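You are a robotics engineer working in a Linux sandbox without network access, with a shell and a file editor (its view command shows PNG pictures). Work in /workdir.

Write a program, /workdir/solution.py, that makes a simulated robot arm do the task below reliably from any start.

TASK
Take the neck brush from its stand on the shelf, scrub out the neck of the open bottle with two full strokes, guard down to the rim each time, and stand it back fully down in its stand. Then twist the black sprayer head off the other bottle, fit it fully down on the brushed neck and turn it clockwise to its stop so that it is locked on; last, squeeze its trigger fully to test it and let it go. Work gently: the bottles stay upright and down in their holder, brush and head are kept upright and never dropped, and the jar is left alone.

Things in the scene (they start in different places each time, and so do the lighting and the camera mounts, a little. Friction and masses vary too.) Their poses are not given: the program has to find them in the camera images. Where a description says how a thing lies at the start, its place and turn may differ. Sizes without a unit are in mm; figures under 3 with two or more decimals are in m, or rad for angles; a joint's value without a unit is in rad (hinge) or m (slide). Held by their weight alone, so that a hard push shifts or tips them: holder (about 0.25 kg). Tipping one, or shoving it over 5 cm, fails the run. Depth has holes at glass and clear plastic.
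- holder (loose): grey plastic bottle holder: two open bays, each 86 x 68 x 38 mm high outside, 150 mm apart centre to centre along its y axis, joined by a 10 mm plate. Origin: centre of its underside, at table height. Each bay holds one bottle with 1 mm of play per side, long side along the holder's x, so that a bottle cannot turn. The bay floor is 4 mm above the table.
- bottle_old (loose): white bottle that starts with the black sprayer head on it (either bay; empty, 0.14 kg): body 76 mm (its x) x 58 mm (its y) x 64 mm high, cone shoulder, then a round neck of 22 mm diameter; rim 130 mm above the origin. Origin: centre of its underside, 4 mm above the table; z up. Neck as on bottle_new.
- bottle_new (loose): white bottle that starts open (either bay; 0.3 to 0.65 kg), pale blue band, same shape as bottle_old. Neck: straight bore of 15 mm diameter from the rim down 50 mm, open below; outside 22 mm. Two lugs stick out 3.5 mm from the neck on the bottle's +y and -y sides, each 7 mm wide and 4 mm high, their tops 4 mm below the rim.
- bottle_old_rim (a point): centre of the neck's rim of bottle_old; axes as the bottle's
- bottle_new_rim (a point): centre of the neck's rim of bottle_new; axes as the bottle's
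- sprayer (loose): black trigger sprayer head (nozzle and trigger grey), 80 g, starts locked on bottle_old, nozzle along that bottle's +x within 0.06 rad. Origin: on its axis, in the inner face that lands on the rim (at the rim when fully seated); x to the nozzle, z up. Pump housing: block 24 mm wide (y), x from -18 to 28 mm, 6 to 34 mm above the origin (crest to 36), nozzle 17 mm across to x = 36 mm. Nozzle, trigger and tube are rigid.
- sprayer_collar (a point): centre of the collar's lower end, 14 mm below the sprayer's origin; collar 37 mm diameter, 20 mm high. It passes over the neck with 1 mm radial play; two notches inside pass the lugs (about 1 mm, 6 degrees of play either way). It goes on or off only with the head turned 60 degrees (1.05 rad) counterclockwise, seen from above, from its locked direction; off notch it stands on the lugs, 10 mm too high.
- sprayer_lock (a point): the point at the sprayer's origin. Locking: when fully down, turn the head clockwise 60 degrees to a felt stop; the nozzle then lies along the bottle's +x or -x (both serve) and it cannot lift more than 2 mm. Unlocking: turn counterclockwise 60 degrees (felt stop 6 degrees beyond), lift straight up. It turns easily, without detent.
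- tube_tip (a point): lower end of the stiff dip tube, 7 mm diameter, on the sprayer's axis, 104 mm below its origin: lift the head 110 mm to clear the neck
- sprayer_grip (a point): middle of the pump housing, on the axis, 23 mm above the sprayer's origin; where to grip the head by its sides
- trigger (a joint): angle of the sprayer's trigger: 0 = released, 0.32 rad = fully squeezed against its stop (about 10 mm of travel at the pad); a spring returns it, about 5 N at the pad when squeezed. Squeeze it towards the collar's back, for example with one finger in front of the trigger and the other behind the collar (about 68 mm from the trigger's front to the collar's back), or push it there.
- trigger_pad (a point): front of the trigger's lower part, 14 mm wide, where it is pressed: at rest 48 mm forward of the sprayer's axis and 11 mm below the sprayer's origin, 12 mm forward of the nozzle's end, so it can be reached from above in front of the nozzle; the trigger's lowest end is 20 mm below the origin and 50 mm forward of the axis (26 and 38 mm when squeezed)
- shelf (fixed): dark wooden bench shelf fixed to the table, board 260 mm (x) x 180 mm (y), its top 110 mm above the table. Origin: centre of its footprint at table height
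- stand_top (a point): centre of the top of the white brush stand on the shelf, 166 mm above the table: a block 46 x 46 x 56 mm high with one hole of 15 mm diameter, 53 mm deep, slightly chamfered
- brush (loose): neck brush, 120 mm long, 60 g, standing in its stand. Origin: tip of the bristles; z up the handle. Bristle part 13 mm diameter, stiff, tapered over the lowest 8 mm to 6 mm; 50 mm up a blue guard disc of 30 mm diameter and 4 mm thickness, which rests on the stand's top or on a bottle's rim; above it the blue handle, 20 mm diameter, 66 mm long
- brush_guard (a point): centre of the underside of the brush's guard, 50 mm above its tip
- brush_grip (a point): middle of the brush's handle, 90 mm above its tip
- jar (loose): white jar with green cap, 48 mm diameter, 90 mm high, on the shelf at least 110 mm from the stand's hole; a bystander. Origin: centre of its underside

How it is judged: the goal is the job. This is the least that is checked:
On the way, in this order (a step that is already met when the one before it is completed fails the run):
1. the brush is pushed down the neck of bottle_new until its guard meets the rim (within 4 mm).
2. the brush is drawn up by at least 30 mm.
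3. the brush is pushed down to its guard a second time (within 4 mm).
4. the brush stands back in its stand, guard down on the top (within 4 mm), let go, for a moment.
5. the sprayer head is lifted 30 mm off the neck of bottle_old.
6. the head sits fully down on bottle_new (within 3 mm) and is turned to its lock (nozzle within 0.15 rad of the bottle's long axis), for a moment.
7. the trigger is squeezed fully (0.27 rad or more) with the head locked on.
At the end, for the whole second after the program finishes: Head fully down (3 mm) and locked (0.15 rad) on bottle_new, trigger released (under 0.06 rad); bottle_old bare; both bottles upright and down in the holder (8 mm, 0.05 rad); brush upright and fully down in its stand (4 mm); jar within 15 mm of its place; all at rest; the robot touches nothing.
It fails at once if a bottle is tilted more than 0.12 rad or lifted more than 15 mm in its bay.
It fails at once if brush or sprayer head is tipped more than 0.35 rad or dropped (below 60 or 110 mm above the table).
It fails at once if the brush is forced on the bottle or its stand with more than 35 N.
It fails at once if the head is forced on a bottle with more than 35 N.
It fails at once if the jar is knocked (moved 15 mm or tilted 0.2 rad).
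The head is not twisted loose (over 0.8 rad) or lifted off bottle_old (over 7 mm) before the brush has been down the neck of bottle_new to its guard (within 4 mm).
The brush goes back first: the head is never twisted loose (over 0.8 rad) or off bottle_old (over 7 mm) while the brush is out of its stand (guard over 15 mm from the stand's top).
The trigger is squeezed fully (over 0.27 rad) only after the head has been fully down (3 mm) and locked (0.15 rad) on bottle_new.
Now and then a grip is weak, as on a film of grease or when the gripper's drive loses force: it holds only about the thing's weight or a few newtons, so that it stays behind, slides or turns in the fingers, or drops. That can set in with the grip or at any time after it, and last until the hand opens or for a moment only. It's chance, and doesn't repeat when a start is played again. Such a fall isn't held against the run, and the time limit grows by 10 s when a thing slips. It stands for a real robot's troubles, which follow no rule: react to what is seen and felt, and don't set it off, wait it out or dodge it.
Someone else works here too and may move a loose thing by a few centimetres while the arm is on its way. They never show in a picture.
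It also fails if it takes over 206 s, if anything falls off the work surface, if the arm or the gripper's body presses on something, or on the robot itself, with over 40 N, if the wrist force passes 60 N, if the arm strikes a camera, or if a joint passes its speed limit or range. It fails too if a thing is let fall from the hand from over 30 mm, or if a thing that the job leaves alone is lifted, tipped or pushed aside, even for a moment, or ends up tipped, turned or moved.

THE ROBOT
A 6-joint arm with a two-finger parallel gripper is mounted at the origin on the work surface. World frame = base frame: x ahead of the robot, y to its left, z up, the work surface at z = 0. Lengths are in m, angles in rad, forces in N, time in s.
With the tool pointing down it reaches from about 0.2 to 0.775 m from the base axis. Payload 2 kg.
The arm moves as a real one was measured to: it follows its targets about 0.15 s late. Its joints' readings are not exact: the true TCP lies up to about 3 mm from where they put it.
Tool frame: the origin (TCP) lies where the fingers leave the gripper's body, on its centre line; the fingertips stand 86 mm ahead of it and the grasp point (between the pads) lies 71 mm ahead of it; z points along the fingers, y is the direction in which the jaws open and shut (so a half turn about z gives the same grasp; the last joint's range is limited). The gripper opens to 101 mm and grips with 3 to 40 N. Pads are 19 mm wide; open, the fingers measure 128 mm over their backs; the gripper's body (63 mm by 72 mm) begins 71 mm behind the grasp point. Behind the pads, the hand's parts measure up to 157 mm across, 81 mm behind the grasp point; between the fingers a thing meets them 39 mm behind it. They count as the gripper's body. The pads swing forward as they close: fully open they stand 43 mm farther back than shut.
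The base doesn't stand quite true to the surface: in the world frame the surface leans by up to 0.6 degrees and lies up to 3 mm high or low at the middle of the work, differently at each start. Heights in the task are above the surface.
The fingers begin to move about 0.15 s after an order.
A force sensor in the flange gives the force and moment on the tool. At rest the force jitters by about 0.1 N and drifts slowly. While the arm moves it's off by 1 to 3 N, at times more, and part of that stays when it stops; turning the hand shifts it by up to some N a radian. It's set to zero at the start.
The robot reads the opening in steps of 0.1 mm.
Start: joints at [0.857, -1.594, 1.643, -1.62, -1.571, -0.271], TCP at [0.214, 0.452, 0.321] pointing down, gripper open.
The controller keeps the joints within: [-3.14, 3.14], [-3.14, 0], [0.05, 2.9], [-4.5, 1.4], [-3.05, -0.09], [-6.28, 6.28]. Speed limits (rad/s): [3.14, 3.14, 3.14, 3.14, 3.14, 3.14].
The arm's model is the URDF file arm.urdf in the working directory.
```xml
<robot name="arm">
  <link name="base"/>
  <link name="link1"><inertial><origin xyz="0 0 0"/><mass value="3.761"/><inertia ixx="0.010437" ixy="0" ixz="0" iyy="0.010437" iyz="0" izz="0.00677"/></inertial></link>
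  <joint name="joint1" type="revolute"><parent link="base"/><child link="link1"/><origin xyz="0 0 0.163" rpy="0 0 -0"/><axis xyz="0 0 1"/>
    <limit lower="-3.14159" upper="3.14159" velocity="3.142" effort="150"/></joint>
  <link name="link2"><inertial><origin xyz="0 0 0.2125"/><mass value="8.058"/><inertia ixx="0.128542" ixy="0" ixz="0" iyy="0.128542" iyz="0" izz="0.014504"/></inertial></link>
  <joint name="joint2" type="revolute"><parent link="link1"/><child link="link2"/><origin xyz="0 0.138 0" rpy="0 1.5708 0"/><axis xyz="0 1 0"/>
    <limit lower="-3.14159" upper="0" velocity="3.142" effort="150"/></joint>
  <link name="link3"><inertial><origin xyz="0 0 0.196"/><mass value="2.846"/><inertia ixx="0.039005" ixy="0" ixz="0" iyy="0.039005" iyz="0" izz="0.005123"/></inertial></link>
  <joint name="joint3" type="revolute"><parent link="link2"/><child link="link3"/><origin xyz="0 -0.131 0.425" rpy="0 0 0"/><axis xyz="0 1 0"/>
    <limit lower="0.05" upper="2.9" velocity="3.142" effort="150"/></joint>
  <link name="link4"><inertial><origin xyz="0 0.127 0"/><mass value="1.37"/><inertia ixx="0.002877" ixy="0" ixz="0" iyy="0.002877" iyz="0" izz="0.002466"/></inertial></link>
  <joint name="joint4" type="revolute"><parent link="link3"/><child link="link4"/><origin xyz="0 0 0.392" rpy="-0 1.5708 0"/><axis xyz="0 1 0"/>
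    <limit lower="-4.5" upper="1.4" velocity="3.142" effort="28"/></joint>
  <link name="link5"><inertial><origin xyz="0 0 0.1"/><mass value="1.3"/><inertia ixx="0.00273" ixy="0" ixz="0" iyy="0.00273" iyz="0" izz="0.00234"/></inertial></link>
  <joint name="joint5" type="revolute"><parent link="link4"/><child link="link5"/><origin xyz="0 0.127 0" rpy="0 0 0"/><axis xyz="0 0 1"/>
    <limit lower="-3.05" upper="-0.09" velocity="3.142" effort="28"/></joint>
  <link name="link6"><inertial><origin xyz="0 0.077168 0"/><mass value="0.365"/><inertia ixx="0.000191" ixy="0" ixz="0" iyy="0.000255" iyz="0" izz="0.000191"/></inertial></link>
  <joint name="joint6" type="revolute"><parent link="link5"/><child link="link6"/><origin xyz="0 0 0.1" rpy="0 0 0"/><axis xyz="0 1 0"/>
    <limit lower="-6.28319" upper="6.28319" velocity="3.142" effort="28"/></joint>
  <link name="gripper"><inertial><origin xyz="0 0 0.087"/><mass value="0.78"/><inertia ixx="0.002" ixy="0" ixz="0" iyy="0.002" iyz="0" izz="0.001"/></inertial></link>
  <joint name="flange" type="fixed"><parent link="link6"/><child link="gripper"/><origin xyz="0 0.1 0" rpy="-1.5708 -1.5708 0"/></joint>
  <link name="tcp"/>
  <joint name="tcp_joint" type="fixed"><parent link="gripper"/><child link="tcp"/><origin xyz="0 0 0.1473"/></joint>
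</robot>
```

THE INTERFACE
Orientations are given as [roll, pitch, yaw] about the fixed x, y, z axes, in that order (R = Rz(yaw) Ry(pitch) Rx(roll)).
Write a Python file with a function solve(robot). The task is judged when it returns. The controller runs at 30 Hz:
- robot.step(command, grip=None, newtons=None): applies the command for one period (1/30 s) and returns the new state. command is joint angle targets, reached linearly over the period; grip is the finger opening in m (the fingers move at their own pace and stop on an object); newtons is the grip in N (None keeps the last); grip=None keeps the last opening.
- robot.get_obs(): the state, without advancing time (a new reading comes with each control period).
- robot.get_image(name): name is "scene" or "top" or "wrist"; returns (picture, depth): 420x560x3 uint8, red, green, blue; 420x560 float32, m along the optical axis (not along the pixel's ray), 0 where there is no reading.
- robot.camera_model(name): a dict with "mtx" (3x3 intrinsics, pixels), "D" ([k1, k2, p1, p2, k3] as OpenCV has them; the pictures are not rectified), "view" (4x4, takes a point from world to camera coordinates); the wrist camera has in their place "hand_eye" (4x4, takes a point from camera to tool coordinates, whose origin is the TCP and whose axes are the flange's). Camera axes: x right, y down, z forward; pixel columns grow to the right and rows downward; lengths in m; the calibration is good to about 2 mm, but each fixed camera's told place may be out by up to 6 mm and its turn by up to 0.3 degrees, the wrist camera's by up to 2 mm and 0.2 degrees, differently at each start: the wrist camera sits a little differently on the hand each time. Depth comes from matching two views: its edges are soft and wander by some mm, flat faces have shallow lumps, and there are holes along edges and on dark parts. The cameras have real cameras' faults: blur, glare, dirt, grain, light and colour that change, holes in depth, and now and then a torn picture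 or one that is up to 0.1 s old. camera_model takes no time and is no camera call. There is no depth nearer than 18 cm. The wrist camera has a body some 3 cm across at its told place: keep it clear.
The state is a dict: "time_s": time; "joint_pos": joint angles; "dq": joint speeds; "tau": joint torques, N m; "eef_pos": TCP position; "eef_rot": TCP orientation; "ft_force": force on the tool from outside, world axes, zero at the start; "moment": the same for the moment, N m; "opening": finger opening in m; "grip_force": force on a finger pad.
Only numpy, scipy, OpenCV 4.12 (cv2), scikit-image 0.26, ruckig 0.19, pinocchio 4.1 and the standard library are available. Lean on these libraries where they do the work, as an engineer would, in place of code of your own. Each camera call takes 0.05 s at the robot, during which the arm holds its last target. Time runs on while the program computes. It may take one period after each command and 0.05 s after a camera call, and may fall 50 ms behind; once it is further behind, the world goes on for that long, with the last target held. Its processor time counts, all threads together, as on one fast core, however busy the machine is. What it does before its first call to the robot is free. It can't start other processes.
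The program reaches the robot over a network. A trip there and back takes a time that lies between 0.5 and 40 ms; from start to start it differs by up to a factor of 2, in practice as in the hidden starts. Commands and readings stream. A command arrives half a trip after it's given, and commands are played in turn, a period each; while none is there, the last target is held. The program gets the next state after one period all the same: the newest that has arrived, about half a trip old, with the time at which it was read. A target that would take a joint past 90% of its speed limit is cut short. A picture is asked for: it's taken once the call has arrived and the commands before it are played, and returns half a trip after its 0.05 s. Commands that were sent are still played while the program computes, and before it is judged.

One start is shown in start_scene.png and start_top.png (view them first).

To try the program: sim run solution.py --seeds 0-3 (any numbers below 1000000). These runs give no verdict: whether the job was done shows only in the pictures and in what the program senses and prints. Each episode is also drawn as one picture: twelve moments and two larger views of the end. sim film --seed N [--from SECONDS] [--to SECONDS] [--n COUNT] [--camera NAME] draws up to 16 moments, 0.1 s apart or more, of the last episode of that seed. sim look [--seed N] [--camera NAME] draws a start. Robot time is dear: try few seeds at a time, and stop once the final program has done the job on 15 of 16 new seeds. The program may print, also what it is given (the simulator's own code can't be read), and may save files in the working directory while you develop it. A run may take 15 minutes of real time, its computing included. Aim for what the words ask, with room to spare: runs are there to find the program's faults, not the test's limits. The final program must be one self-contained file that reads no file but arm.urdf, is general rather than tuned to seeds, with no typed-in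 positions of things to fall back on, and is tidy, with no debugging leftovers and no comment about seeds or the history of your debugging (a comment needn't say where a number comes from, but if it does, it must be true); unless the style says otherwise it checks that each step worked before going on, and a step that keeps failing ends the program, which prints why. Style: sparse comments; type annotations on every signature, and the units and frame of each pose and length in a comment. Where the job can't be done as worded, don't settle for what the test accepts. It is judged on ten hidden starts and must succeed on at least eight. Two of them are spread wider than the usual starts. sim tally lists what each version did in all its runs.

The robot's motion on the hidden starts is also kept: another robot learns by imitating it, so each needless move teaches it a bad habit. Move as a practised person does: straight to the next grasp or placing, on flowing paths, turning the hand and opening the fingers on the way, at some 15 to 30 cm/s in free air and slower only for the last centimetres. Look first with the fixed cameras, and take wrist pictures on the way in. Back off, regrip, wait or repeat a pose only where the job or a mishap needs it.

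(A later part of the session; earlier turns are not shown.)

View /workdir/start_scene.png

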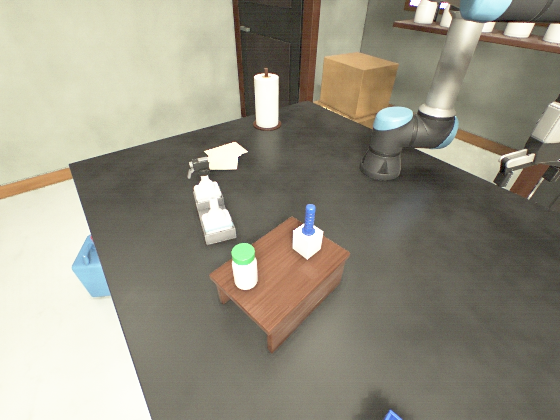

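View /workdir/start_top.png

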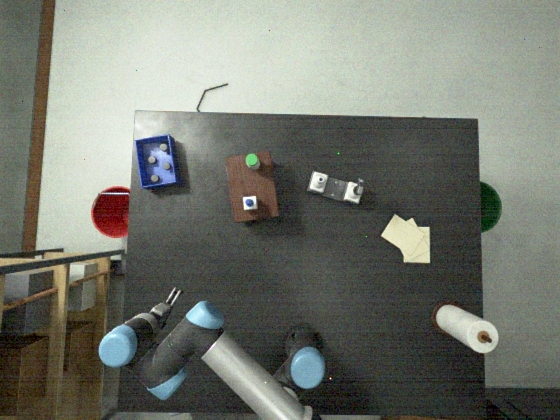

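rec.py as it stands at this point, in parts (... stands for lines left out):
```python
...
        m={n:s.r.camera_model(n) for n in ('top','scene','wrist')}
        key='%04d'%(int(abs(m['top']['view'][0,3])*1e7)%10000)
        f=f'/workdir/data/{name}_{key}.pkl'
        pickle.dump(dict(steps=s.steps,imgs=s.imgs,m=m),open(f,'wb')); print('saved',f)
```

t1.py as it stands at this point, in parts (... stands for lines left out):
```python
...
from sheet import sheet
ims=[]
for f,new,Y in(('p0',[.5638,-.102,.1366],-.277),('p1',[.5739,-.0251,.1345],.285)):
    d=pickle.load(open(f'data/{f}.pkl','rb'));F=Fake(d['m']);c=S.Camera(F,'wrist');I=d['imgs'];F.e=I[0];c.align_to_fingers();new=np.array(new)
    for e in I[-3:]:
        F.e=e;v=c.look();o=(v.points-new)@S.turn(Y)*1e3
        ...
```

```bash
cd /workdir; cp solution.py proto.py; cat > solution.py <<'E'
"""Scrub the open bottle's neck, move the sprayer head onto it, lock it and test its trigger.

Units are m, rad, N and s. Poses are in the world frame unless a comment says otherwise.
The brush's origin is taken at the underside of its guard and a bottle's at its rim, so that
a brush or head that is fully down has its origin at the top of the hole it stands in.
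"""
from __future__ import annotations

from collections import deque
from collections.abc import Callable
from dataclasses import dataclass
from typing import Any

import cv2
import numpy as np
import pinocchio as pin
from ruckig import InputParameter, OutputParameter, Result, Ruckig, Synchronization
from scipy.optimize import least_squares

Array = np.ndarray
Shape = Callable[[Array], Array]  # points in a thing's own frame -> signed distance to it, m

PERIOD = 1 / 30  # s
TRIES = 4
UP = np.array([0.0, 0.0, 1.0])

# Heights above the table, m.
RIM_HEIGHT = 0.134
STAND_HEIGHT = 0.166
JAR_HEIGHT = 0.200

BAY_OFFSET = 0.075  # m from the holder's centre along its y
NOTCH_TURN = np.pi / 3  # rad, counterclockwise from the locked direction
STROKE = 0.040  # m that the brush is drawn up; its tip stays in the neck
HOVER = 0.030  # m of air under fingertips, bristles or tube for the last picture
SEATED = 0.002  # m above or below fully down

# In the head's frame, m.
COLLAR_RADIUS = 0.0185
COLLAR_DEPTH = 0.014
LUG_STOP = 0.010  # how much too high it stands when off notch
TRIGGER_SQUEEZED = 0.037  # x of the trigger's front on its stop
PINCH_DEPTH = 0.010  # fingertips below the origin

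# Tool z with the fingers shut, m.
PAD_CENTRE = 0.071
FINGERTIP = 0.086

# Finger openings, m.
GRIP_OPEN = 0.050
PINCH_OPEN = 0.084

# Speeds, m/s.
FREE = 0.27
RISE = 0.20
NEAR = 0.13
ENTER = 0.04
FEEL = 0.010
CREEP = 0.007

CONTACT_FORCE = 3.5  # N
STOP_TORQUE = 0.07  # N m
PINCH_FORCE = 12.0  # N


class Failure(Exception):
    """The job cannot go on."""


class Slipped(Exception):
    """The thing is no longer properly held."""


@dataclass
class Pose:
    position: Array  # m, world
    yaw: float = 0.0  # rad about the world's z
    pitch: float = 0.0  # rad about its own y


def wrap(angle: float, period: float = 2 * np.pi) -> float:
    return (angle + period / 2) % period - period / 2


def turn(yaw: float, pitch: float = 0.0) -> Array:
    return pin.rpy.rpyToMatrix(0.0, pitch, yaw)


def level_distance(a: Array, b: Array) -> float:
    return float(np.linalg.norm(a[:2] - b[:2]))


def tool_rotation(heading: float, pitch: float) -> Array:
    """Tool axes in the world: fingers down, the camera on the side opposite to `heading`."""
    return turn(heading, pitch) @ np.diag([-1.0, 1.0, -1.0])


def pad_setback(opening: float) -> float:
    """How far the pads stand behind their shut position, m; they swing on 55 mm links."""
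    shut = 0.059
    return 0.055 * (np.sqrt(1 - shut**2) - np.sqrt(1 - (shut + opening / 0.110) ** 2))


# ---------------------------------------------------------------- shapes (own frames, m)


def corner(*gaps: Array) -> Array:
    """Signed distance to a solid, from the signed gaps to its perpendicular faces."""
    stacked = np.stack(gaps)
    return np.sqrt((np.maximum(stacked, 0) ** 2).sum(0)) + np.minimum(stacked.max(0), 0)


def span(value: Array, low: float | Array, high: float | Array) -> Array:
    return np.maximum(low - value, value - high)


def cylinder(p: Array, radius: float, low: float, high: float) -> Array:
    return corner(np.hypot(p[:, 0], p[:, 1]) - radius, span(p[:, 2], low, high))


def neck_shape(p: Array) -> Array:
    radius, z = np.hypot(p[:, 0], p[:, 1]), p[:, 2]
    wall = np.interp(z, [-0.066, -0.0525, -0.0435, -0.0375], [0.027, 0.0205, 0.014, 0.0105])
    outside = (radius - wall) * np.where(z < -0.0375, 0.85, 1.0)
    return np.minimum(corner(np.maximum(outside, 0.0075 - radius), z), z + 0.066)


def brush_shape(p: Array) -> Array:
    handle = cylinder(p, 0.008, 0.002, 0.068) - 0.002
    guard = cylinder(p, 0.015, 0.0, 0.004)
    return np.minimum.reduce([handle, guard, cylinder(p, 0.0065, -0.048, 0.0)])


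def head_shape(p: Array) -> Array:
    x, y, z = p.T
    top = np.where(x < 0.010, 0.031, 0.029)
    housing = corner(span(x, -0.013, 0.024), np.abs(y) - 0.006, span(z, 0.006, top)) - 0.005
    nozzle = corner(np.hypot(y, z - 0.022) - 0.008, span(x, 0.025, 0.036))
    collar = cylinder(p, COLLAR_RADIUS, -COLLAR_DEPTH, 0.006)
    return np.minimum.reduce([housing, nozzle, collar, cylinder(p, 0.0035, -0.104, 0.0)])


@dataclass
class Thing:
    name: str
    shape: Shape
    top: float  # m above its origin
    tip: float  # m below its origin
    grip: float  # m above its origin
    width: float  # m between the pads
    newtons: float
    hole: str  # the hole it stands in or is on its way to

    @property
    def reach(self) -> float:
        """Tool z of its origin when it is properly gripped, m."""
        return PAD_CENTRE - pad_setback(self.width) + self.grip


# ---------------------------------------------------------------- vision


@dataclass
class View:
    points: Array  # m, world
    colours: Array
    table: Array  # the plane z = a x + b y + c, m, world
    tcp: Array  # m, world, when the picture was taken

    def __post_init__(self) -> None:
        self.heights = self.height(self.points)

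    def height(self, points: Array) -> Array:
        """Height above the table, m."""
        return points[..., 2] - points[..., :2] @ self.table[:2] - self.table[2]

    def around(self, centre: Array, radius: float, low: float, high: float) -> Array:
        """The points within `radius` of a vertical axis and between two heights above the table."""
        points = self.points[(self.heights > low) & (self.heights < high)]
        return points[np.hypot(points[:, 0] - centre[0], points[:, 1] - centre[1]) < radius]


class Camera:
    def __init__(self, robot: Any, name: str) -> None:
        self.robot, self.name = robot, name
        self.model = robot.camera_model(name)
        # Camera to tool for the wrist camera, camera to world for the others, m.
        self.mount = np.array(self.model["hand_eye"]) if name == "wrist" else np.linalg.inv(self.model["view"])
        pixels = np.dstack(np.meshgrid(np.arange(560.0), np.arange(420.0))).reshape(-1, 1, 2)
        flat = cv2.undistortPoints(pixels, self.model["mtx"], self.model["D"]).reshape(420, 560, 2)
        self.rays = np.dstack([flat, np.ones((420, 560))]).astype(np.float32)

    def look(self) -> View:
        picture, depth = self.robot.get_image(self.name)
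        state = self.robot.get_obs()
        tcp, pose, valid = np.array(state["eef_pos"]), self.mount, depth > 0
        if self.name == "wrist":
            pose = pin.SE3(pin.rpy.rpyToMatrix(*state["eef_rot"]), tcp).homogeneous @ pose
            # Pixels on a step in depth float between the two surfaces.
            cross = cv2.getStructuringElement(cv2.MORPH_CROSS, (3, 3))
            valid &= cv2.morphologyEx(depth, cv2.MORPH_GRADIENT, cross) < 0.03 * depth
        pose = pose.astype(np.float32)
        points = (self.rays * depth[..., None])[valid] @ pose[:3, :3].T + pose[:3, 3]
        return View(points, picture[valid], fit_table(points), tcp)

    def align_to_fingers(self) -> bool:
        """Correct the wrist camera's told place by where it sees the open fingertips."""
        _, depth = self.robot.get_image(self.name)
        opening, mtx = self.robot.get_obs()["opening"], self.model["mtx"]
        hand = cv2.morphologyEx((depth < 0.19).astype(np.uint8), cv2.MORPH_OPEN, np.ones((7, 7)))
        labels = cv2.connectedComponents(hand)[1]
        hand = labels == labels[-1, labels.shape[1] // 2]
        # The tips' near edge in the tool frame, m: midway between them, then on each one.
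        tips = np.array([[0.0087, side * (opening / 2 + 0.006), FINGERTIP - pad_setback(opening)]
                         for side in (0, -1, 1)])
        seen = (tips - self.mount[:3, 3]) @ self.mount[:3, :3]
        pixels = (seen @ mtx.T)[:, :2] / seen[:, 2:]
        (column, row), (left, _), (right, _) = pixels.round().astype(int)
        top = np.median(hand[:, np.r_[left - 8:left + 8, right - 8:right + 8]].argmax(0)) - 0.5
        rows = hand[row + 15:row + 45]
        middle = column - 0.5 + np.median(rows[:, column:].argmax(1) - rows[:, column - 1::-1].argmax(1)) / 2
        shift = (np.array([middle, top]) - pixels[0]) * seen[0, 2] / mtx[0, 0]
        if np.linalg.norm(shift) > 0.0035:
            return False
        self.mount[:3, 3] -= self.mount[:3, :2] @ shift
        return True


def thin(points: Array, count: int) -> Array:
    return points[::len(points) // count + 1].astype(float)


def fit_table(points: Array) -> Array:
    low = thin(points, 6000)
    low = low[(np.abs(low[:, 2]) < 0.04) & (np.hypot(low[:, 0], low[:, 1]) < 0.9)]
    if len(low) < 100:
        return np.zeros(3, np.float32)
    terms = np.c_[low[:, :2], np.ones(len(low))]
    plane = np.array([0.0, 0.0, np.median(low[:, 2])])
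    for band in (0.009, 0.006, 0.004):
        flat = np.abs(low[:, 2] - terms @ plane) < band
        plane = np.linalg.lstsq(terms[flat], low[flat, 2], rcond=None)[0]
    return plane.astype(np.float32)


def gaps(points: Array, shape: Shape, pose: Pose) -> Array:
    return shape((points - pose.position) @ turn(pose.yaw, pose.pitch))


def agreement(points: Array, shape: Shape, pose: Pose) -> float:
    """Share of the points that lie on the shape."""
    return float((np.abs(gaps(points, shape, pose)) < 0.0015).mean())


def fit_shape(points: Array, shape: Shape, guess: Pose, yaw: bool = False, pitch: bool = False) -> Pose:
    """The best pose near `guess`; its angles change only if asked."""
    free = np.array([True, True, True, yaw, pitch])
    scale = np.array([0.001, 0.001, 0.001, 0.03, 0.03])[free]

    def pose_of(change: Array) -> Pose:
        values = np.r_[guess.position, guess.yaw, guess.pitch]
        values[free] += change * scale
        return Pose(values[:3], values[3], values[4])

    change = np.zeros(free.sum())
    for softness in (3.0, 0.8):  # mm
        change = least_squares(lambda x: 1000 * gaps(points, shape, pose_of(x)), change, loss="cauchy",
                               f_scale=softness, xtol=3e-3, ftol=1e-3, max_nfev=12).x
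    return pose_of(change)


def densest(points: Array, radius: float) -> Array:
    """The points of the fullest cluster, as seen from above."""
    sample = thin(points, 300)
    near = np.linalg.norm(sample[:, None, :2] - sample[None, :, :2], axis=2) < radius
    return sample[near[near.sum(1).argmax()]]


def find_stand(view: View) -> Array | None:
    """Top of the stand, by the blue handle that rises from it."""
    red, green, blue = view.colours.T.astype(np.float32)
    handle = (blue > 1.3 * red + 5) & (blue > 1.15 * green) & (view.heights > 0.18) & (view.heights < 0.25)
    distance = np.hypot(view.points[:, 0], view.points[:, 1])
    points = view.points[handle & (distance > 0.25) & (distance < 0.85)]
    if len(points) < 6:
        return None
    return np.r_[densest(points, 0.015).mean(0)[:2], STAND_HEIGHT]


def find_holder(view: View, centre: Array, reach: float, yaws: Array) -> Pose | None:
    """Midpoint of the two rims: matches the bottles' bodies to a height map, within `reach` of `centre`."""
    cell, half = 0.004, 32  # m; cells
    size = 2 * (int(reach / cell) + half) + 1
    index = np.round((view.points[:, :2] - centre[:2]) / cell).astype(int) + size // 2
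    inside = (index.min(1) >= 0) & (index.max(1) < size)
    index, heights = index[inside], view.heights[inside]
    grid = np.zeros((size, size), np.float32)
    grid[tuple(index[(heights < 0.030) | (np.abs(heights - 0.110) < 0.008)].T)] = -1
    grid[tuple(index[(heights > 0.052) & (heights < 0.098)].T)] = 1
    x, y = np.mgrid[-half:half + 1, -half:half + 1] * cell
    best, found = 150.0, None
    for yaw in yaws:
        along, across = x * np.cos(yaw) + y * np.sin(yaw), y * np.cos(yaw) - x * np.sin(yaw)
        gap = np.maximum(np.abs(along) - 0.038, np.abs(np.abs(across) - BAY_OFFSET) - 0.029)
        template = (np.clip(-gap / cell, -1, 1) * (gap < 0.016)).astype(np.float32)
        scores = cv2.matchTemplate(grid, template, cv2.TM_CCORR)
        if scores.max() > best:
            peak = np.array(np.unravel_index(scores.argmax(), scores.shape)) + half - size // 2
            best, found = scores.max(), Pose(np.r_[centre[:2] + peak * cell, RIM_HEIGHT], yaw)
    return found


def rims_of(holder: Pose) -> list[Array]:
    return [holder.position + turn(holder.yaw) @ [0.0, side * BAY_OFFSET, 0.0] for side in (-1, 1)]


def find_neck(view: View, guess: Array, bare: bool) -> Array | None:
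    """Centre of a bottle's rim, from its shoulder and, if nothing stands in it, its neck."""
    rim = guess
    for radius in (0.032, 0.027):
        points = view.around(rim, radius, 0.060, RIM_HEIGHT + (0.004 if bare else -0.025))
        if len(points) < 400:
            return None
        points = thin(points, 700)
        heights = view.height(points)
        points[:, :2] += (heights - RIM_HEIGHT)[:, None] * view.table[:2]  # undoes the table's lean
        start = np.r_[rim[:2], np.median(points[:, 2] - heights) + RIM_HEIGHT]
        rim = fit_shape(points, neck_shape, Pose(start)).position
    return rim if agreement(points, neck_shape, Pose(rim)) > 0.7 else None


def find_brush(view: View, thing: Thing, hole: Array) -> Pose | None:
    """The brush as it stands in a hole near `hole`."""
    level = view.height(hole) + thing.top
    top = view.around(hole, 0.050, level - 0.012, level + 0.020)
    if len(top) < 100:
        return None
    top = densest(top, 0.015)
    start = np.r_[top.mean(0)[:2], np.percentile(top[:, 2], 80) - thing.top]
    points = thin(view.around(start, 0.017, view.height(start) + 0.0025, level + 0.020), 700)
    pose = fit_shape(points, thing.shape, Pose(start))
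    return pose if agreement(points, thing.shape, pose) > 0.7 else None


def find_head(view: View, thing: Thing, rim: Array) -> Pose | None:
    """The head as it stands on the neck at `rim`, however it is turned."""
    points = view.around(rim, 0.038, RIM_HEIGHT + 0.003, RIM_HEIGHT + 0.060)
    if len(points) < 600:
        return None
    points = thin(points, 700)
    start = np.r_[rim[:2], np.percentile(points[:, 2], 90) - thing.top]
    guess = max((Pose(start, yaw) for yaw in np.linspace(-np.pi, np.pi, 32, endpoint=False)),
                key=lambda pose: agreement(points[::2], thing.shape, pose))
    pose = fit_shape(points, thing.shape, guess, yaw=True)
    return pose if agreement(points, thing.shape, pose) > 0.7 else None


def find_held(view: View, thing: Thing, expected: Pose, floor: float, free: bool) -> Pose | None:
    """The thing in the fingers, from its part above the height `floor`. It may tilt if it hangs `free`."""
    points = view.around(expected.position, 0.060, floor, 1.0)
    own = (points - expected.position) @ turn(expected.yaw, expected.pitch)
    beyond_fingers = np.linalg.norm(points - view.tcp, axis=1) > FINGERTIP + 0.002
    points = points[beyond_fingers & (np.abs(own[:, 1]) < 0.020)]
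    if len(points) < 80:
        return None
    points, guess = thin(points, 500), expected
    if agreement(points, thing.shape, guess) < 0.85:
        pivot = expected.position + turn(expected.yaw, expected.pitch) @ UP * thing.grip
        pitches = expected.pitch + (np.arange(-0.3, 0.31, 0.05) if free else np.zeros(1))
        guesses = (Pose(pivot - turn(expected.yaw, pitch) @ UP * (thing.grip + slide), expected.yaw, pitch)
                   for slide in np.arange(-0.012, 0.046, 0.002) for pitch in pitches)
        guess = max(guesses, key=lambda pose: agreement(points[::3], thing.shape, pose))
    pose = fit_shape(points, thing.shape, guess, pitch=free)
    return pose if agreement(points, thing.shape, pose) > 0.65 else None


def trigger_front(view: View, head: Pose) -> float | None:
    """The x that the trigger's lower part reaches in the head's frame, m."""
    x, y, z = ((view.around(head.position, 0.060, 0.105, RIM_HEIGHT) - head.position) @ turn(head.yaw)).T
    lower = (x > 0.025) & (np.abs(y) < 0.010) & (z < -0.004)
    return float(np.percentile(x[lower], 90)) if lower.sum() >= 12 else None


# ---------------------------------------------------------------- motion


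class Axes:
    """Jerk-limited motion of a few coordinates towards a target that may change on the way."""

    def __init__(self, start: Array, acceleration: Array) -> None:
        self.planner = Ruckig(len(start), PERIOD)
        self.input, self.output = InputParameter(len(start)), OutputParameter(len(start))
        self.input.synchronization = Synchronization.Phase
        self.input.max_acceleration = list(acceleration)
        self.input.max_jerk = list(8 * acceleration)
        self.stop_at(start)

    @property
    def position(self) -> Array:
        return np.array(self.input.current_position)

    @property
    def target(self) -> Array:
        return np.array(self.input.target_position)

    def stop_at(self, position: Array) -> None:
        rest = [0.0] * len(position)
        self.input.current_position = self.input.target_position = list(position)
        self.input.current_velocity = self.input.current_acceleration = self.input.target_velocity = rest
        self.done = True

    def aim(self, target: Array, speeds: Array, end_speeds: Array) -> None:
        self.input.target_position = list(target)
        self.input.target_velocity = list(np.sign(target - self.position) * end_speeds)
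        self.input.max_velocity = list(speeds)
        self.planner.reset()
        self.done = False

    def advance(self) -> None:
        if not self.done:
            self.done = self.planner.update(self.input, self.output) == Result.Finished
            self.output.pass_to_input(self.input)


class Arm:
    """Steers one point of the tool, the anchor. Level and vertical motion run independently, so paths can arc."""

    def __init__(self, robot: Any) -> None:
        self.robot = robot
        self.model = pin.buildModelFromUrdf("arm.urdf")
        self.data, self.frame = self.model.createData(), self.model.getFrameId("tcp")
        self.state = robot.get_obs()
        self.joints = np.array(self.state["joint_pos"])
        self.anchor = np.zeros(3)  # m, tool frame
        x, y, z = self.state["eef_pos"]
        # x, y (m, world), heading and pitch (rad); z (m, world).
        self.level = Axes(np.array([x, y, self.state["eef_rot"][2] - np.pi, 0.0]), np.array([0.7, 0.7, 4.0, 2.0]))
        self.vertical = Axes(np.array([z]), np.array([0.8]))
        self.opening, self.newtons = float(self.state["opening"]), 15.0
        self.held_width: float | None = None  # m
        self.loads: deque[Array] = deque(maxlen=4)
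        self.zero = np.zeros(6)

    @property
    def position(self) -> Array:
        """The anchor as commanded, m, world."""
        return np.r_[self.level.position[:2], self.z]

    @property
    def z(self) -> float:
        return self.vertical.position[0]

    @property
    def heading(self) -> float:
        return self.level.position[2]

    @property
    def pitch(self) -> float:
        return self.level.position[3]

    @property
    def rotation(self) -> Array:
        return tool_rotation(self.heading, self.pitch)

    @property
    def measured(self) -> Array:
        """The anchor as the joints read, m, world."""
        return self.state["eef_pos"] + self.rotation @ self.anchor

    @property
    def distance_left(self) -> float:
        return level_distance(self.level.target, self.level.position)

    @property
    def load(self) -> Array:
        """Force (N) and moment (N m) on the tool since the last tare, world axes."""
        return (self.loads[-1] + self.loads[-2]) / 2 - self.zero

    @property
    def grip_is_weak(self) -> bool:
        return self.state["grip_force"] < 0.4 * self.newtons

    def tare(self) -> None:
        self.zero = np.mean(self.loads, axis=0)

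    def nearest_heading(self, heading: float) -> float:
        return self.heading + wrap(heading - self.heading)

    def set_anchor(self, anchor: Array) -> None:
        """Steer another point (m, tool frame) from now on. The arm must be at rest."""
        position = self.position + self.rotation @ (anchor - self.anchor)
        self.anchor = anchor
        self.level.stop_at(np.r_[position[:2], self.heading, self.pitch])
        self.vertical.stop_at(position[2:])

    def aim_level(self, xy: Array, heading: float, pitch: float = 0.0, speed: float = FREE) -> None:
        way = np.abs(xy[:2] - self.level.position[:2]) + 1e-6
        limit = speed * way.max() / np.linalg.norm(way)
        self.level.aim(np.r_[xy[:2], heading, pitch], np.array([limit, limit, 1.5, 0.8]), np.zeros(4))

    def aim_heading(self, heading: float, rate: float, end_rate: float = 0.0) -> None:
        target = np.r_[self.level.position[:2], heading, self.pitch]
        self.level.aim(target, np.array([FREE, FREE, rate, rate]), np.array([0.0, 0.0, end_rate, 0.0]))

    def aim_z(self, z: float, speed: float, end_speed: float = 0.0) -> None:
        self.vertical.aim(np.array([z]), np.array([speed]), np.array([end_speed]))

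    def halt(self) -> None:
        """Stop where the arm is, dropping the lead that its target has."""
        heading = self.nearest_heading(self.state["eef_rot"][2] - np.pi)
        self.level.stop_at(np.r_[self.level.position[:2], heading, self.pitch])
        self.vertical.stop_at(self.measured[2:])

    def brake(self) -> None:
        self.aim_level(self.position, self.heading, self.pitch)
        self.aim_z(self.z, RISE)
        self.settle()

    def tick(self) -> None:
        self.level.advance()
        self.vertical.advance()
        goal = pin.SE3(self.rotation, self.position - self.rotation @ self.anchor)
        joints = self.joints
        for _ in range(3):
            jacobian = pin.computeFrameJacobian(self.model, self.data, joints, self.frame)
            pin.framesForwardKinematics(self.model, self.data, joints)
            joints = joints + np.linalg.solve(jacobian, pin.log6(self.data.oMf[self.frame].actInv(goal)).vector)
        if np.any(joints < self.model.lowerPositionLimit) or np.any(joints > self.model.upperPositionLimit):
            raise Failure("the path leaves the arm's reach")
        self.joints = joints
        self.state = self.robot.step(joints, self.opening, self.newtons)
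        self.loads.append(np.r_[self.state["ft_force"], self.state["moment"]])
        if self.held_width is not None and self.state["opening"] < self.held_width - 0.004:
            self.held_width = None
            raise Slipped("it left the fingers")

    def run(self, until: Callable[[], bool] | None = None) -> bool:
        """Move on until the condition holds (True) or the targets are reached (False)."""
        while not (until and until()):
            if self.level.done and self.vertical.done:
                return False
            self.tick()
        return True

    def wait(self, seconds: float, until: Callable[[], bool]) -> bool:
        for _ in range(round(seconds / PERIOD)):
            if until():
                return True
            self.tick()
        return until()

    def settle(self) -> None:
        self.run()
        self.wait(0.4, lambda: np.linalg.norm(self.measured - self.position) < 0.0006)

    def travel(self, goal: Array, heading: float, pitch: float = 0.0, leave: float = 0.0, cruise: float = 0.0) -> None:
        """Arc to `goal`: straight up as far as z = `leave`, across at z = `cruise` or higher, then down."""
        self.aim_z(max(cruise, leave, goal[2]), RISE)
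        self.run(lambda: self.z >= leave)
        self.aim_level(goal, heading, pitch)
        self.run(lambda: self.distance_left < 0.06)
        self.aim_z(goal[2], RISE)
        self.settle()

    def descend(self, z: float, speed: float, end_speed: float = 0.0) -> bool:
        """Go down to `z` unless something is touched; returns whether it was."""
        if self.z > z:
            self.aim_z(z, speed, end_speed)
            self.run(lambda: self.vertical.done or self.touching())
            if not end_speed:
                self.wait(0.15, self.touching)
        if self.touching():
            self.halt()
            return True
        return False

    def touching(self) -> bool:
        return self.load[2] > CONTACT_FORCE

    def close(self, newtons: float) -> float:
        """Close the fingers until they rest on something; returns the opening, m."""
        self.opening, self.newtons = 0.0, newtons
        start, recent = self.state["opening"], deque(maxlen=3)

        def resting() -> bool:
            recent.append(self.state["opening"])
            return len(recent) == 3 and np.ptp(recent) < 0.0004 and recent[-1] < start - 0.002

        self.wait(1.5, resting)
        return self.state["opening"]

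    def open(self, opening: float, clear: float) -> None:
        """Open the fingers to `opening`, waiting only until they are `clear` apart (m)."""
        self.held_width, self.opening = None, opening
        if not self.wait(2.0, lambda: self.state["opening"] > clear):
            raise Failure("the fingers do not open")


# ---------------------------------------------------------------- the job


class Job:
    def __init__(self, robot: Any) -> None:
        self.arm = Arm(robot)
        self.wrist, self.top, self.scene = (Camera(robot, name) for name in ("wrist", "top", "scene"))
        self.brush = Thing("brush", brush_shape, top=0.070, tip=0.050, grip=0.040, width=0.020,
                           newtons=14.0, hole="stand")
        self.head = Thing("sprayer head", head_shape, top=0.036, tip=0.104, grip=0.027, width=0.024,
                          newtons=16.0, hole="old")
        self.holes: dict[str, Array] = {}  # m, world: top centres of "stand", "old" and "new"
        self.lock = 0.0  # rad, the nozzle's direction when locked
        self.tilt = 0.0  # rad, pitch of the held thing relative to the hand
        self.clear_z = 0.0  # m, TCP z above which the fingers clear the thing they last held
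        self.strokes = 0

    def run(self) -> None:
        self.survey()
        self.handle(self.brush, self.scrub)
        for _ in range(TRIES):
            self.handle(self.head, self.refit_head)
            if self.test_trigger():
                return
        raise Failure("the head does not stay locked on the new bottle")

    # ---- looking

    def survey(self) -> None:
        for _ in range(TRIES):
            if self.wrist.align_to_fingers():
                break
        for camera in [self.top, self.scene] * TRIES:
            view = camera.look()
            if "stand" not in self.holes and (stand := find_stand(view)) is not None:
                self.holes["stand"] = stand
            if "old" not in self.holes:
                self.tell_bottles_apart(view)
            if len(self.holes) == 3:
                return
        raise Failure("the fixed cameras do not show the brush and both bottles")

    def tell_bottles_apart(self, view: View) -> None:
        workspace, reach = np.array([0.45, 0.0]), 0.5  # m, world: the table in front of the arm
        holder = find_holder(view, workspace, reach, np.linspace(0.0, np.pi, 24, endpoint=False))
        if holder is None:
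            return
        tops = [(view.around(rim, 0.045, RIM_HEIGHT + 0.014, RIM_HEIGHT + 0.05), rim) for rim in rims_of(holder)]
        (bare, new), (head, old) = sorted(tops, key=lambda top: len(top[0]))
        if len(head) > 15 + 2 * len(bare):
            backwards = ((head - old) @ turn(holder.yaw))[:, 0].mean() < 0
            self.holes.update(old=old, new=new)
            self.lock = self.arm.nearest_heading(holder.yaw + np.pi * backwards)

    def follow_holder(self, view: View, reach: float) -> bool:
        """Find the holder again, up to `reach` (m) from where it was."""
        centre = (self.holes["old"] + self.holes["new"]) / 2
        holder = find_holder(view, centre, reach, self.lock + np.arange(-0.48, 0.49, 0.06))
        if holder is None:
            return False
        across = turn(holder.yaw)[:, 1]
        names = sorted(("old", "new"), key=lambda name: self.holes[name] @ across)
        self.holes.update(zip(names, rims_of(holder)))
        return True

    def locate_bottle(self, view: View, wanted: str, standing: str | None = None) -> bool:
        """Update both rims and the lock's direction. The brush stands in the hole named `standing`."""
        if not self.follow_holder(view, 0.07):
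            self.follow_holder(self.scene.look(), 0.15)
            return False
        capped = (standing, self.head.hole if self.arm.held_width is None or standing else "old")
        rims = {name: find_neck(view, self.holes[name], name not in capped) for name in ("old", "new")}
        found = {name: rim for name, rim in rims.items() if rim is not None}
        line = (found if len(found) == 2 else self.holes)
        x, y, _ = line["new"] - line["old"]
        self.lock += wrap(np.arctan2(y, x) + np.pi / 2 - self.lock, np.pi)
        self.holes.update(found)
        return wanted in found

    def find_standing(self, view: View, thing: Thing) -> Pose | None:
        if thing.hole != "stand" and not self.locate_bottle(view, thing.hole, thing.hole):
            return None
        hole = self.holes[thing.hole]
        if thing is self.head:
            pose = find_head(view, thing, hole)
            return pose and Pose(np.r_[hole[:2], pose.position[2]], self.arm.nearest_heading(pose.yaw))
        pose = find_brush(view, thing, hole)
        if pose and thing.hole == "stand":
            self.holes["stand"] = pose.position
        return pose and Pose(pose.position, self.arm.heading)

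    def find_in_hand(self, view: View, thing: Thing, free: bool) -> tuple[Array, float] | None:
        """The held thing's origin (m, tool frame) and its tilt in the hand (rad)."""
        arm = self.arm
        expected = Pose(view.tcp + arm.rotation @ arm.anchor, arm.heading, arm.pitch + self.tilt)
        floor = (STAND_HEIGHT if thing.hole == "stand" else RIM_HEIGHT) + 0.002
        pose = find_held(view, thing, expected, floor, free)
        return pose and (arm.rotation.T @ (pose.position - view.tcp), pose.pitch - arm.pitch)

    def measure_grip(self, view: View, thing: Thing, free: bool = False) -> bool:
        """Steer the thing by where the picture shows it in the fingers."""
        held = self.find_in_hand(view, thing, free)
        if held is None:
            return False
        self.arm.set_anchor(held[0])
        self.tilt = held[1] if abs(held[1]) > 0.03 else 0.0
        return True

    # ---- handling

    def handle(self, thing: Thing, work: Callable[[], None]) -> None:
        """Take the thing and do the work. After a slip, stand it in its hole, grip it anew and resume."""
        for _ in range(TRIES + 2):
            try:
                pose = self.approach(thing) if self.arm.held_width is None else self.put_down(thing)
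                if thing is self.brush and self.strokes == 2 and thing.hole == "stand":
                    return
                self.grip(thing, pose)
                work()
                self.release(thing, PINCH_OPEN if thing is self.head else GRIP_OPEN)
                return
            except Slipped as slip:
                print(f"The {thing.name} slipped: {slip}")
                if self.arm.held_width is None:
                    self.arm.opening = GRIP_OPEN
                    self.arm.brake()
                    self.release(thing, GRIP_OPEN)
        raise Failure(f"the {thing.name} keeps slipping")

    def approach(self, thing: Thing) -> Pose:
        """Bring the open hand above the thing and find it."""
        arm = self.arm
        arm.opening = GRIP_OPEN
        height = thing.top + HOVER + FINGERTIP - pad_setback(GRIP_OPEN)  # m, TCP above the hole
        for _ in range(TRIES + 1):
            arm.travel(self.holes[thing.hole] + UP * height, self.lock, leave=self.clear_z, cruise=self.clear_z + 0.012)
            self.clear_z = 0.0
            pose = self.find_standing(self.wrist.look(), thing)
            if pose and level_distance(pose.position, arm.position) < 0.025:
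                return pose
        raise Failure(f"the {thing.name} is not standing where it should; it may have fallen")

    def grip(self, thing: Thing, pose: Pose) -> None:
        arm, heading = self.arm, pose.yaw
        if thing is self.head:
            self.lock += np.pi * round((pose.yaw - NOTCH_TURN / 2 - self.lock) / np.pi)
            heading = self.lock if abs(pose.yaw - self.lock) < 0.12 else pose.yaw
        arm.set_anchor(UP * thing.reach)
        self.tilt = 0.0
        arm.aim_level(pose.position, heading)
        arm.run(lambda: arm.distance_left < 0.008 and abs(arm.heading - heading) < 0.1)
        arm.aim_z(pose.position[2], NEAR)
        arm.run()
        arm.tare()
        width = arm.close(thing.newtons)
        if abs(width - thing.width) > 0.003:
            raise Slipped(f"the fingers closed to {width * 1000:.0f} mm")
        arm.held_width = width

    def release(self, thing: Thing, opening: float) -> None:
        arm = self.arm
        arm.open(opening, thing.width + 0.004)
        arm.set_anchor(np.zeros(3))
        self.clear_z = self.holes[thing.hole][2] + thing.top + FINGERTIP

    def put_down(self, thing: Thing) -> Pose:
        """Lower a thing that is badly held into its hole, and let go of it."""
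        arm = self.arm
        arm.brake()
        if self.measure_grip(self.wrist.look(), thing):
            self.lower(thing)
        else:
            arm.descend(self.holes[thing.hole][2], FEEL)
        pose = Pose(arm.position, arm.heading)
        self.release(thing, GRIP_OPEN)
        return pose

    def lift(self, thing: Thing, height: float, speed: float, onward: float = 0.0) -> View:
        """Draw the thing `height` up out of its hole, and see that it came along. It goes `onward` further (m)."""
        arm, z = self.arm, self.holes[thing.hole][2] + height
        if np.linalg.norm(arm.anchor - UP * thing.reach) > 0.007 or abs(self.tilt) > 0.06:
            raise Slipped("it has shifted in the fingers")
        arm.aim_z(z + onward, speed)
        arm.run(lambda: arm.grip_is_weak or arm.z >= z)
        if arm.grip_is_weak:
            raise Slipped("the grip is weak")
        for _ in range(2):
            view = self.wrist.look()
            held = self.find_in_hand(view, thing, False)
            if held and abs(held[0][2] - arm.anchor[2]) < 0.004:
                return view
        raise Slipped("it stayed behind")

    def lower(self, thing: Thing) -> float:
        """Push the thing gently down its hole; returns how far above fully down it ends, m."""
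        arm, z = self.arm, self.holes[thing.hole][2]
        legs = [(z + 0.0015, NEAR, CREEP), (z - 0.004, CREEP, 0.0)]
        if thing is self.head:
            legs = [(z + COLLAR_DEPTH + 0.002, NEAR, FEEL), (z + LUG_STOP - 0.002, FEEL, FEEL)] + legs
        touched = any(arm.descend(*leg) for leg in legs)
        if not touched or abs(arm.z - z) > SEATED:
            arm.settle()
            self.measure_grip(self.wrist.look(), thing)
        return arm.z - z

    def carry(self, thing: Thing, hole: str, twist: float, leave: float, cruise: float) -> None:
        """Take the thing to another hole, `twist` from the lock's direction, and put its tip in."""
        arm, thing.hole = self.arm, hole
        for _ in range(TRIES + 1):
            above = self.holes[hole] + UP * (thing.tip + HOVER)
            arm.travel(above, self.lock + twist, -self.tilt, leave, cruise)
            leave = cruise = 0.0
            view = self.wrist.look()
            seen = self.measure_grip(view, thing, True) and (hole == "stand" or self.locate_bottle(view, hole))
            mouth = self.holes[hole]
            if not seen or level_distance(mouth, arm.position) > 0.015 or abs(arm.pitch + self.tilt) > 0.04:
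                leave = min(arm.z + 0.01, mouth[2] + thing.tip + HOVER / 2)
                continue
            arm.tare()
            arm.aim_level(mouth, self.lock + twist, -self.tilt)
            arm.run(lambda: arm.distance_left < 0.006)
            tip_at_mouth = mouth[2] + thing.tip
            if not (arm.descend(tip_at_mouth + 0.003, NEAR, ENTER) or arm.descend(tip_at_mouth - 0.008, ENTER, ENTER)):
                return
            leave = tip_at_mouth + 0.008
        raise Failure(f"the {thing.name} does not go into the {hole} hole")

    # ---- the steps

    def move_brush(self, hole: str) -> None:
        arm, brush = self.arm, self.brush
        cruise = self.holes["stand"][2] - STAND_HEIGHT + JAR_HEIGHT + 0.015 + brush.tip  # m, clears the jar
        for _ in range(TRIES):
            start = self.holes[brush.hole][2]
            self.lift(brush, brush.tip + 0.008, NEAR, cruise - start - brush.tip - 0.008)
            self.carry(brush, hole, 0.0, max(start + brush.tip + 0.010, cruise - 0.040), cruise)
            if abs(self.lower(brush)) < SEATED:
                return
        raise Failure(f"the brush does not go fully down into the {hole} hole")

    def scrub(self) -> None:
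        brush = self.brush
        if brush.hole == "stand":
            self.move_brush("new")
        if self.strokes < 2:
            self.lift(brush, STROKE, NEAR)
            if abs(self.lower(brush)) > SEATED:
                raise Slipped("the stroke did not end on the rim")
            self.strokes = 2
        self.move_brush("stand")

    def take_head_off(self) -> None:
        arm, head = self.arm, self.head
        for extra in (0.0, 0.06, -0.06, 0.12):  # rad
            arm.aim_heading(self.lock + NOTCH_TURN + extra, 1.5)
            arm.run()
            arm.wait(0.2, lambda: abs(wrap(arm.state["eef_rot"][2] - np.pi - arm.heading)) < 0.04)
            arm.tare()
            # The empty bottle is too light to feel: look whether it comes up too.
            view = self.lift(head, 0.010, ENTER, 0.002)
            rim = find_neck(view, self.holes["old"], False)
            if rim is not None and view.height(rim) < RIM_HEIGHT + 0.003:
                self.lift(head, head.tip + 0.008, RISE, HOVER - 0.008)
                return
            arm.brake()
            arm.descend(self.holes["old"][2], FEEL)
        raise Failure("the head does not come off the old bottle")

    def seat_head(self) -> None:
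        """Feel the collar over the neck and the notches over the lugs."""
        arm, head = self.arm, self.head
        centre, heading = self.holes["new"], self.lock + NOTCH_TURN
        shifts = [turn(angle) @ [radius, 0.0, 0.0] for radius in (0.0014, 0.0026)
                  for angle in np.linspace(0.0, 2 * np.pi, 6, endpoint=False)]
        twists = [0.0, 0.09, -0.09, 0.18, -0.18]  # rad
        looked = False
        while abs(gap := self.lower(head)) > SEATED:
            if gap < 0 or not shifts or not twists:
                raise Failure("the head does not go fully down on the new bottle")
            on_lugs = gap < (LUG_STOP + COLLAR_DEPTH) / 2
            xy = arm.position
            arm.aim_z(arm.z + 0.002, ENTER)
            arm.settle()
            if on_lugs:
                heading = self.lock + NOTCH_TURN + twists.pop(0)
            elif not looked and (rim := find_neck(self.wrist.look(), centre, False)) is not None:
                looked, centre, xy = True, rim, rim
            else:
                xy = centre + shifts.pop(0)
            arm.aim_level(xy, heading, arm.pitch)
            arm.settle()
            arm.tare()

    def turn_to_stop(self) -> None:
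        arm, rate = self.arm, 0.15  # rad/s
        arm.aim_z(arm.z + 0.0003, CREEP)
        if arm.heading > self.lock + 0.05:
            arm.aim_heading(self.lock + 0.04, 1.5, rate)
            arm.run(lambda: arm.level.done)
        arm.tare()
        arm.aim_heading(self.lock - 0.10, rate)
        arm.run(lambda: arm.load[5] > STOP_TORQUE)
        arm.halt()

    def refit_head(self) -> None:
        arm, head = self.arm, self.head
        if head.hole == "old":
            self.take_head_off()
            self.carry(head, "new", NOTCH_TURN, self.holes["old"][2] + head.tip + 0.012, 0.0)
        if arm.z - self.holes["new"][2] > SEATED:
            self.seat_head()
        self.turn_to_stop()

    def look_at_head(self) -> tuple[View, Pose] | None:
        """A side view of the head and its pose, if it is down and locked on the new bottle."""
        arm, side = self.arm, self.lock - np.pi / 2
        for _ in range(TRIES):
            above = self.holes["new"] + turn(self.lock) @ [0.015, 0.0, 0.135]
            arm.travel(above, side, leave=min(arm.z + 0.015, above[2]))
            view = self.wrist.look()
            pose = self.find_standing(view, self.head)
            if pose and level_distance(pose.position, arm.position) < 0.03:
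                down = abs(pose.position[2] - self.holes["new"][2]) < 0.003
                return (view, pose) if down and abs(wrap(pose.yaw - self.lock, np.pi)) < 0.10 else None
        raise Failure("the head is not to be seen on the new bottle")

    def pinch(self, head: Pose) -> bool:
        """Squeeze the trigger and let it go; the hand moves so that one finger stays at the collar's back."""
        arm, forward = self.arm, turn(head.yaw)[:, 0]
        squeezed = COLLAR_RADIUS + TRIGGER_SQUEEZED  # m of opening
        back, side = head.position - forward * COLLAR_RADIUS, arm.nearest_heading(head.yaw - np.pi / 2)
        start = back + forward * (PINCH_OPEN / 2 - 0.005)
        arm.aim_level(start, side)
        arm.aim_z(head.position[2] - PINCH_DEPTH + FINGERTIP - pad_setback(squeezed), NEAR)
        arm.run()
        arm.newtons = PINCH_FORCE
        arm.aim_level(back + forward * squeezed / 2, side, speed=0.03)
        while not arm.level.done:
            arm.opening = 2 * (arm.position - back) @ forward
            arm.tick()
        width = arm.close(PINCH_FORCE)
        front = trigger_front(self.wrist.look(), head)
        arm.aim_level(start, side, speed=0.08)
        arm.open(PINCH_OPEN, PINCH_OPEN - 0.012)
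        return abs(width - squeezed + 0.001) < 0.0018 and (front is None or front < TRIGGER_SQUEEZED + 0.003)

    def test_trigger(self) -> bool:
        """False if the head turns out not to be locked on."""
        squeezed = False
        for _ in range(TRIES + 1):
            seen = self.look_at_head()
            if seen is None:
                return False
            if squeezed:
                front = trigger_front(*seen)
                if front is not None and front < TRIGGER_SQUEEZED + 0.005:
                    raise Failure("the trigger does not spring back")
                return True
            squeezed = self.pinch(seen[1])
        raise Failure("the trigger does not go to its stop")


def solve(robot: Any) -> None:
    try:
        Job(robot).run()
        print("Done: neck scrubbed, head locked on the new bottle, trigger tested.")
    except Failure as failure:
        print(f"Stopped: {failure}")
E
cat > dev.py <<'E'
import sys,traceback,os; sys.path.insert(0,'/workdir'); os.chdir('/workdir')
import numpy as np, solution as S
from rec import Rec
LOG=[]
def fmt(v):
    if isinstance(v,S.Pose): return f'P{fmt(v.position)} y{v.yaw:.3f} p{v.pitch:.3f}'
    if isinstance(v,np.ndarray): return '['+' '.join('%.1f'%(x*1e3) for x in v)+']'
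    if isinstance(v,tuple): return ' '.join(map(fmt,v))
    if isinstance(v,(bool,np.bool_,str)) or v is None: return str(v)
    if isinstance(v,float): return '%.1f'%(v*1e3)
    if isinstance(v,S.Thing): return v.name[:5]
    return ''
def hook(o,n,r,extra=None):
    f=getattr(o,n)
    def w(*a,**k):
        old=r.tag;r.tag=n
        try: v=f(*a,**k)
        finally: r.tag=old
        t=r.steps[-1][3]['time_s'] if r.steps else 0
        LOG.append(f'{t:.2f} {n} {fmt(v)} '+(extra(a) if extra else ''));return v
    setattr(o,n,w)
def solve(robot,inject=None):
    r=Rec(robot)
    if inject: inject(r)
    H=lambda a:' '.join(k+fmt(v) for k,v in a[0].holes.items())+' lock %.3f'%a[0].lock
    for n in('survey','locate_bottle'): hook(S.Job,n,r,H)
    for n in('find_in_hand','find_standing','lower','grip','lift','pinch','put_down','carry','release'): hook(S.Job,n,r)
    hook(S.Job,'turn_to_stop',r,lambda a:'%.3f Mz %.2f'%(a[0].arm.heading-a[0].lock,a[0].arm.load[5]))
    hook(S,'trigger_front',r);hook(S.Arm,'close',r);hook(S,'find_head',r)
    try: S.solve(r)
    except Exception: traceback.print_exc(file=sys.stdout)
    r.log=LOG;r.save('run')
E
python3 - <<'E'
s=open('/workdir/rec.py').read()
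s=s.replace("m=m),open","m=m,log=getattr(s,'log',[])),open").replace("print('saved',f)","print('saved',key); open(f'/workdir/data/log_{key}.txt','w').write('\\n'.join(getattr(s,'log',[]))+'\\n')")
open('/workdir/rec.py','w').write(s)
E
cat > t2.py <<'E'
from off import *
th=dict(b=S.Thing("brush", S.brush_shape,.07,.05,.04,.02,14,'stand'),h=S.Thing('h',S.head_shape,.036,.104,.027,.024,16,'old'))
fs=S.agreement
for f,new,Y in(('p0',[.5638,-.102,.1366],-.277),('p1',[.5739,-.0251,.1345],.285),('weak_a',0,0)):
    d=pickle.load(open(f'data/{f}.pkl','rb'));F=Fake(d['m']);c=S.Camera(F,'wrist');I=d['imgs'];F.e=I[0];c.align_to_fingers();new=np.array(new)
    last=[0,0]
    def w(p,s,q): r=fs(p,s,q);last[:]=[round(r,2),len(p)];return r
    S.agreement=w
    for i,k,fl,free in((3,'b',.166,0),(4,'b',.166,0),(5,'b',.134,1),(6,'b',.134,0),(7,'b',.134,0),(8,'b',.166,1),(10,'h',.134,0),(11,'h',.134,0),(12,'h',.134,0),(13,'h',.134,1),(14,'h',.134,0)):
        if i>=len(I):break
        F.e=I[i];v=c.look();h=I[i]['o1']['eef_rot'][2]-np.pi;R=S.tool_rotation(h,0)
        for sl,ti in((0,0),(-.015,.15*free)):
            t=time.process_time();p=S.find_held(v,th[k],S.Pose(v.tcp+R@[-ti*th[k].grip,0,th[k].reach+sl],h,-ti),fl+.002,bool(free))
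            print(f,i,k,p and (R.T@(p.position-v.tcp)*1e3,round(p.pitch,3)),last,'%.0fms'%((time.process_time()-t)*1e3),end=' | ')
        print()
    if len(I)<9:break
    for i,p in((9,None),(15,new),(17,new)):
        F.e=I[i];v=c.look();p=np.r_[I[i]['o1']['eef_pos'][:2],.135] if p is None else p
        p=T(S.find_neck,v,p,False);print(last);q=T(S.find_head,v,th['h'],p);print(last,Y,S.trigger_front(v,q))
E
export OMP_NUM_THREADS=1 OPENBLAS_NUM_THREADS=1; python3 t2.py
```

```text
p0 3 b (array([ -0.3,   0. , 109.7]), np.float64(0.0)) [0.99, 430] 10ms | p0 3 b (array([ -0.3,   0. , 109.7]), np.float64(0.0)) [0.99, 430] 14ms | 
p0 4 b (array([ -0.2,   0. , 109.8]), np.float64(0.0)) [0.99, 425] 7ms | p0 4 b (array([ -0.2,   0. , 109.8]), np.float64(0.0)) [0.99, 425] 7ms | 
p0 5 b (array([  0.1,   0.1, 109.9]), np.float64(0.015)) [0.99, 411] 7ms | p0 5 b (array([  0.1,   0.1, 109.9]), np.float64(0.015)) [0.99, 411] 32ms | 
p0 6 b (array([ -0.1,   0. , 109.8]), np.float64(0.0)) [0.99, 411] 5ms | p0 6 b (array([ -0.1,   0. , 109.8]), np.float64(0.0)) [0.99, 411] 8ms | 
p0 7 b (array([  0. ,  -0. , 109.8]), np.float64(0.0)) [1.0, 409] 6ms | p0 7 b (array([  0. ,  -0.1, 109.8]), np.float64(0.0)) [1.0, 409] 8ms | 
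p0 8 b (array([ -0.1,  -0.1, 109.8]), np.float64(0.011)) [0.99, 406] 5ms | p0 8 b (array([ -0.1,  -0.1, 109.8]), np.float64(0.011)) [0.99, 406] 29ms | 
p0 10 h (array([-0.4, -0.1, 95. ]), np.float64(0.0)) [0.98, 286] 12ms | p0 10 h (array([-0.5, -0. , 80.9]), np.float64(-0.0)) [0.94, 286] 20ms | 
p0 11 h (array([ 0. ,  0.1, 95.1]), np.float64(0.0)) [0.98, 391] 14ms | p0 11 h (array([ 0. ,  0.1, 95.1]), np.float64(0.0)) [0.98, 391] 13ms | 
p0 12 h (array([ 0.1, -0.1, 95.9]), np.float64(0.0)) [0.96, 336] 12ms | p0 12 h (array([ 0.1, -0.1, 95.9]), np.float64(0.0)) [0.96, 336] 15ms | 
p0 13 h (array([ 0.2, -0.2, 95.6]), np.float64(0.006)) [0.99, 346] 14ms | p0 13 h (array([ 0.2, -0.2, 95.5]), np.float64(0.006)) [0.99, 346] 60ms | 
p0 14 h (array([ 0.2, -0.3, 95.3]), np.float64(0.0)) [0.98, 487] 14ms | p0 14 h (array([ 0.2, -0.3, 95.1]), np.float64(0.0)) [0.98, 487] 14ms | 
   find_neck 18ms [ 522.  -245.4  136. ]
[0.99, 561]
   find_head 21ms (array([ 522.2, -245.9,  135.6]), np.float64(-0.242), np.float64(0.0))
[0.96, 607] -0.277 None
   find_neck 16ms [ 564.9 -101.4  137.2]
[0.98, 562]
   find_head 18ms (array([ 564.2, -101.2,  136.6]), np.float64(-0.266), np.float64(0.0))
[0.95, 699] -0.277 0.04682788789484125
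   find_neck 17ms [ 564.2 -101.7  137.2]
[0.99, 565]
   find_head 24ms (array([ 562.8, -101.9,  137. ]), np.float64(-0.239), np.float64(0.0))
[0.94, 673] -0.277 0.0463188550495528
p1 3 b (array([  0.2,  -0.4, 109.4]), np.float64(0.0)) [0.99, 454] 11ms | p1 3 b (array([  0.2,  -0.4, 109.4]), np.float64(0.0)) [0.99, 454] 14ms | 
p1 4 b (array([  0.4,  -0.5, 109.5]), np.float64(0.0)) [0.99, 426] 10ms | p1 4 b (array([  0.4,  -0.5, 109.5]), np.float64(0.0)) [0.99, 426] 14ms | 
p1 5 b (array([  0.6,  -0.3, 109.7]), np.float64(0.021)) [1.0, 413] 11ms | p1 5 b (array([  0.5,  -0.3, 109.7]), np.float64(0.021)) [1.0, 413] 48ms | 
p1 6 b (array([  0.2,  -0.6, 109.5]), np.float64(0.0)) [1.0, 402] 8ms | p1 6 b (array([  0.2,  -0.6, 109.5]), np.float64(0.0)) [1.0, 402] 11ms | 
p1 7 b (array([  0.2,  -0.3, 109.5]), np.float64(0.0)) [1.0, 424] 9ms | p1 7 b (array([  0.2,  -0.3, 109.5]), np.float64(0.0)) [1.0, 424] 12ms | 
p1 8 b (array([  0.3,  -0.3, 109.5]), np.float64(0.013)) [0.98, 411] 7ms | p1 8 b (array([  0.3,  -0.3, 109.5]), np.float64(0.013)) [0.98, 411] 26ms | 
p1 10 h (array([-0.2, -0.3, 95.5]), np.float64(0.0)) [0.98, 433] 9ms | p1 10 h (array([-0.2, -0.7, 80.9]), np.float64(-0.0)) [0.95, 433] 10ms | 
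p1 11 h (array([ 0.1,  0. , 95.5]), np.float64(0.0)) [0.99, 371] 6ms | p1 11 h (array([ 0.1,  0. , 95.4]), np.float64(0.0)) [0.99, 371] 9ms | 
p1 12 h (array([ 0.4, -0.1, 95.7]), np.float64(0.0)) [0.98, 402] 8ms | p1 12 h (array([ 0.4, -0.1, 95.7]), np.float64(0.0)) [0.98, 402] 17ms | 
p1 13 h (array([ 0.4, -0.3, 95.3]), np.float64(0.007)) [0.99, 428] 16ms | p1 13 h (array([ 0.4, -0.3, 95.2]), np.float64(0.008)) [0.99, 428] 64ms | 
p1 14 h (array([ 0.3, -0. , 95.4]), np.float64(0.0)) [0.98, 437] 6ms | p1 14 h (array([ 0.3, -0.1, 95.3]), np.float64(0.0)) [0.99, 437] 11ms | 
   find_neck 21ms [533.3 119.5 134.6]
[0.98, 565]
   find_head 20ms (array([533.8, 119.3, 134.7]), np.float64(0.315), np.float64(0.0))
[0.97, 669] 0.285 None
   find_neck 13ms [573.7 -24.8 134.8]
[0.98, 559]
   find_head 23ms (array([572.4, -24.5, 134.6]), np.float64(0.303), np.float64(0.0))
[0.93, 623] 0.285 0.0466160016183996
   find_neck 15ms [573.7 -24.9 134.7]
[0.99, 561]
   find_head 17ms (array([572.5, -25.8, 134.8]), np.float64(0.347), np.float64(0.0))
[0.94, 673] 0.285 0.046581962359303265
weak_a 3 b (array([ -0.2,   0.4, 109.7]), np.float64(0.0)) [0.99, 438] 9ms | weak_a 3 b (array([ -0.2,   0.4, 109.7]), np.float64(0.0)) [0.99, 438] 12ms | 
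weak_a 4 b (array([  0.1,   0.3, 150.8]), np.float64(0.0)) [0.99, 462] 14ms | weak_a 4 b (array([  0.1,   0.3, 146.9]), np.float64(0.0)) [0.98, 462] 16ms |
```

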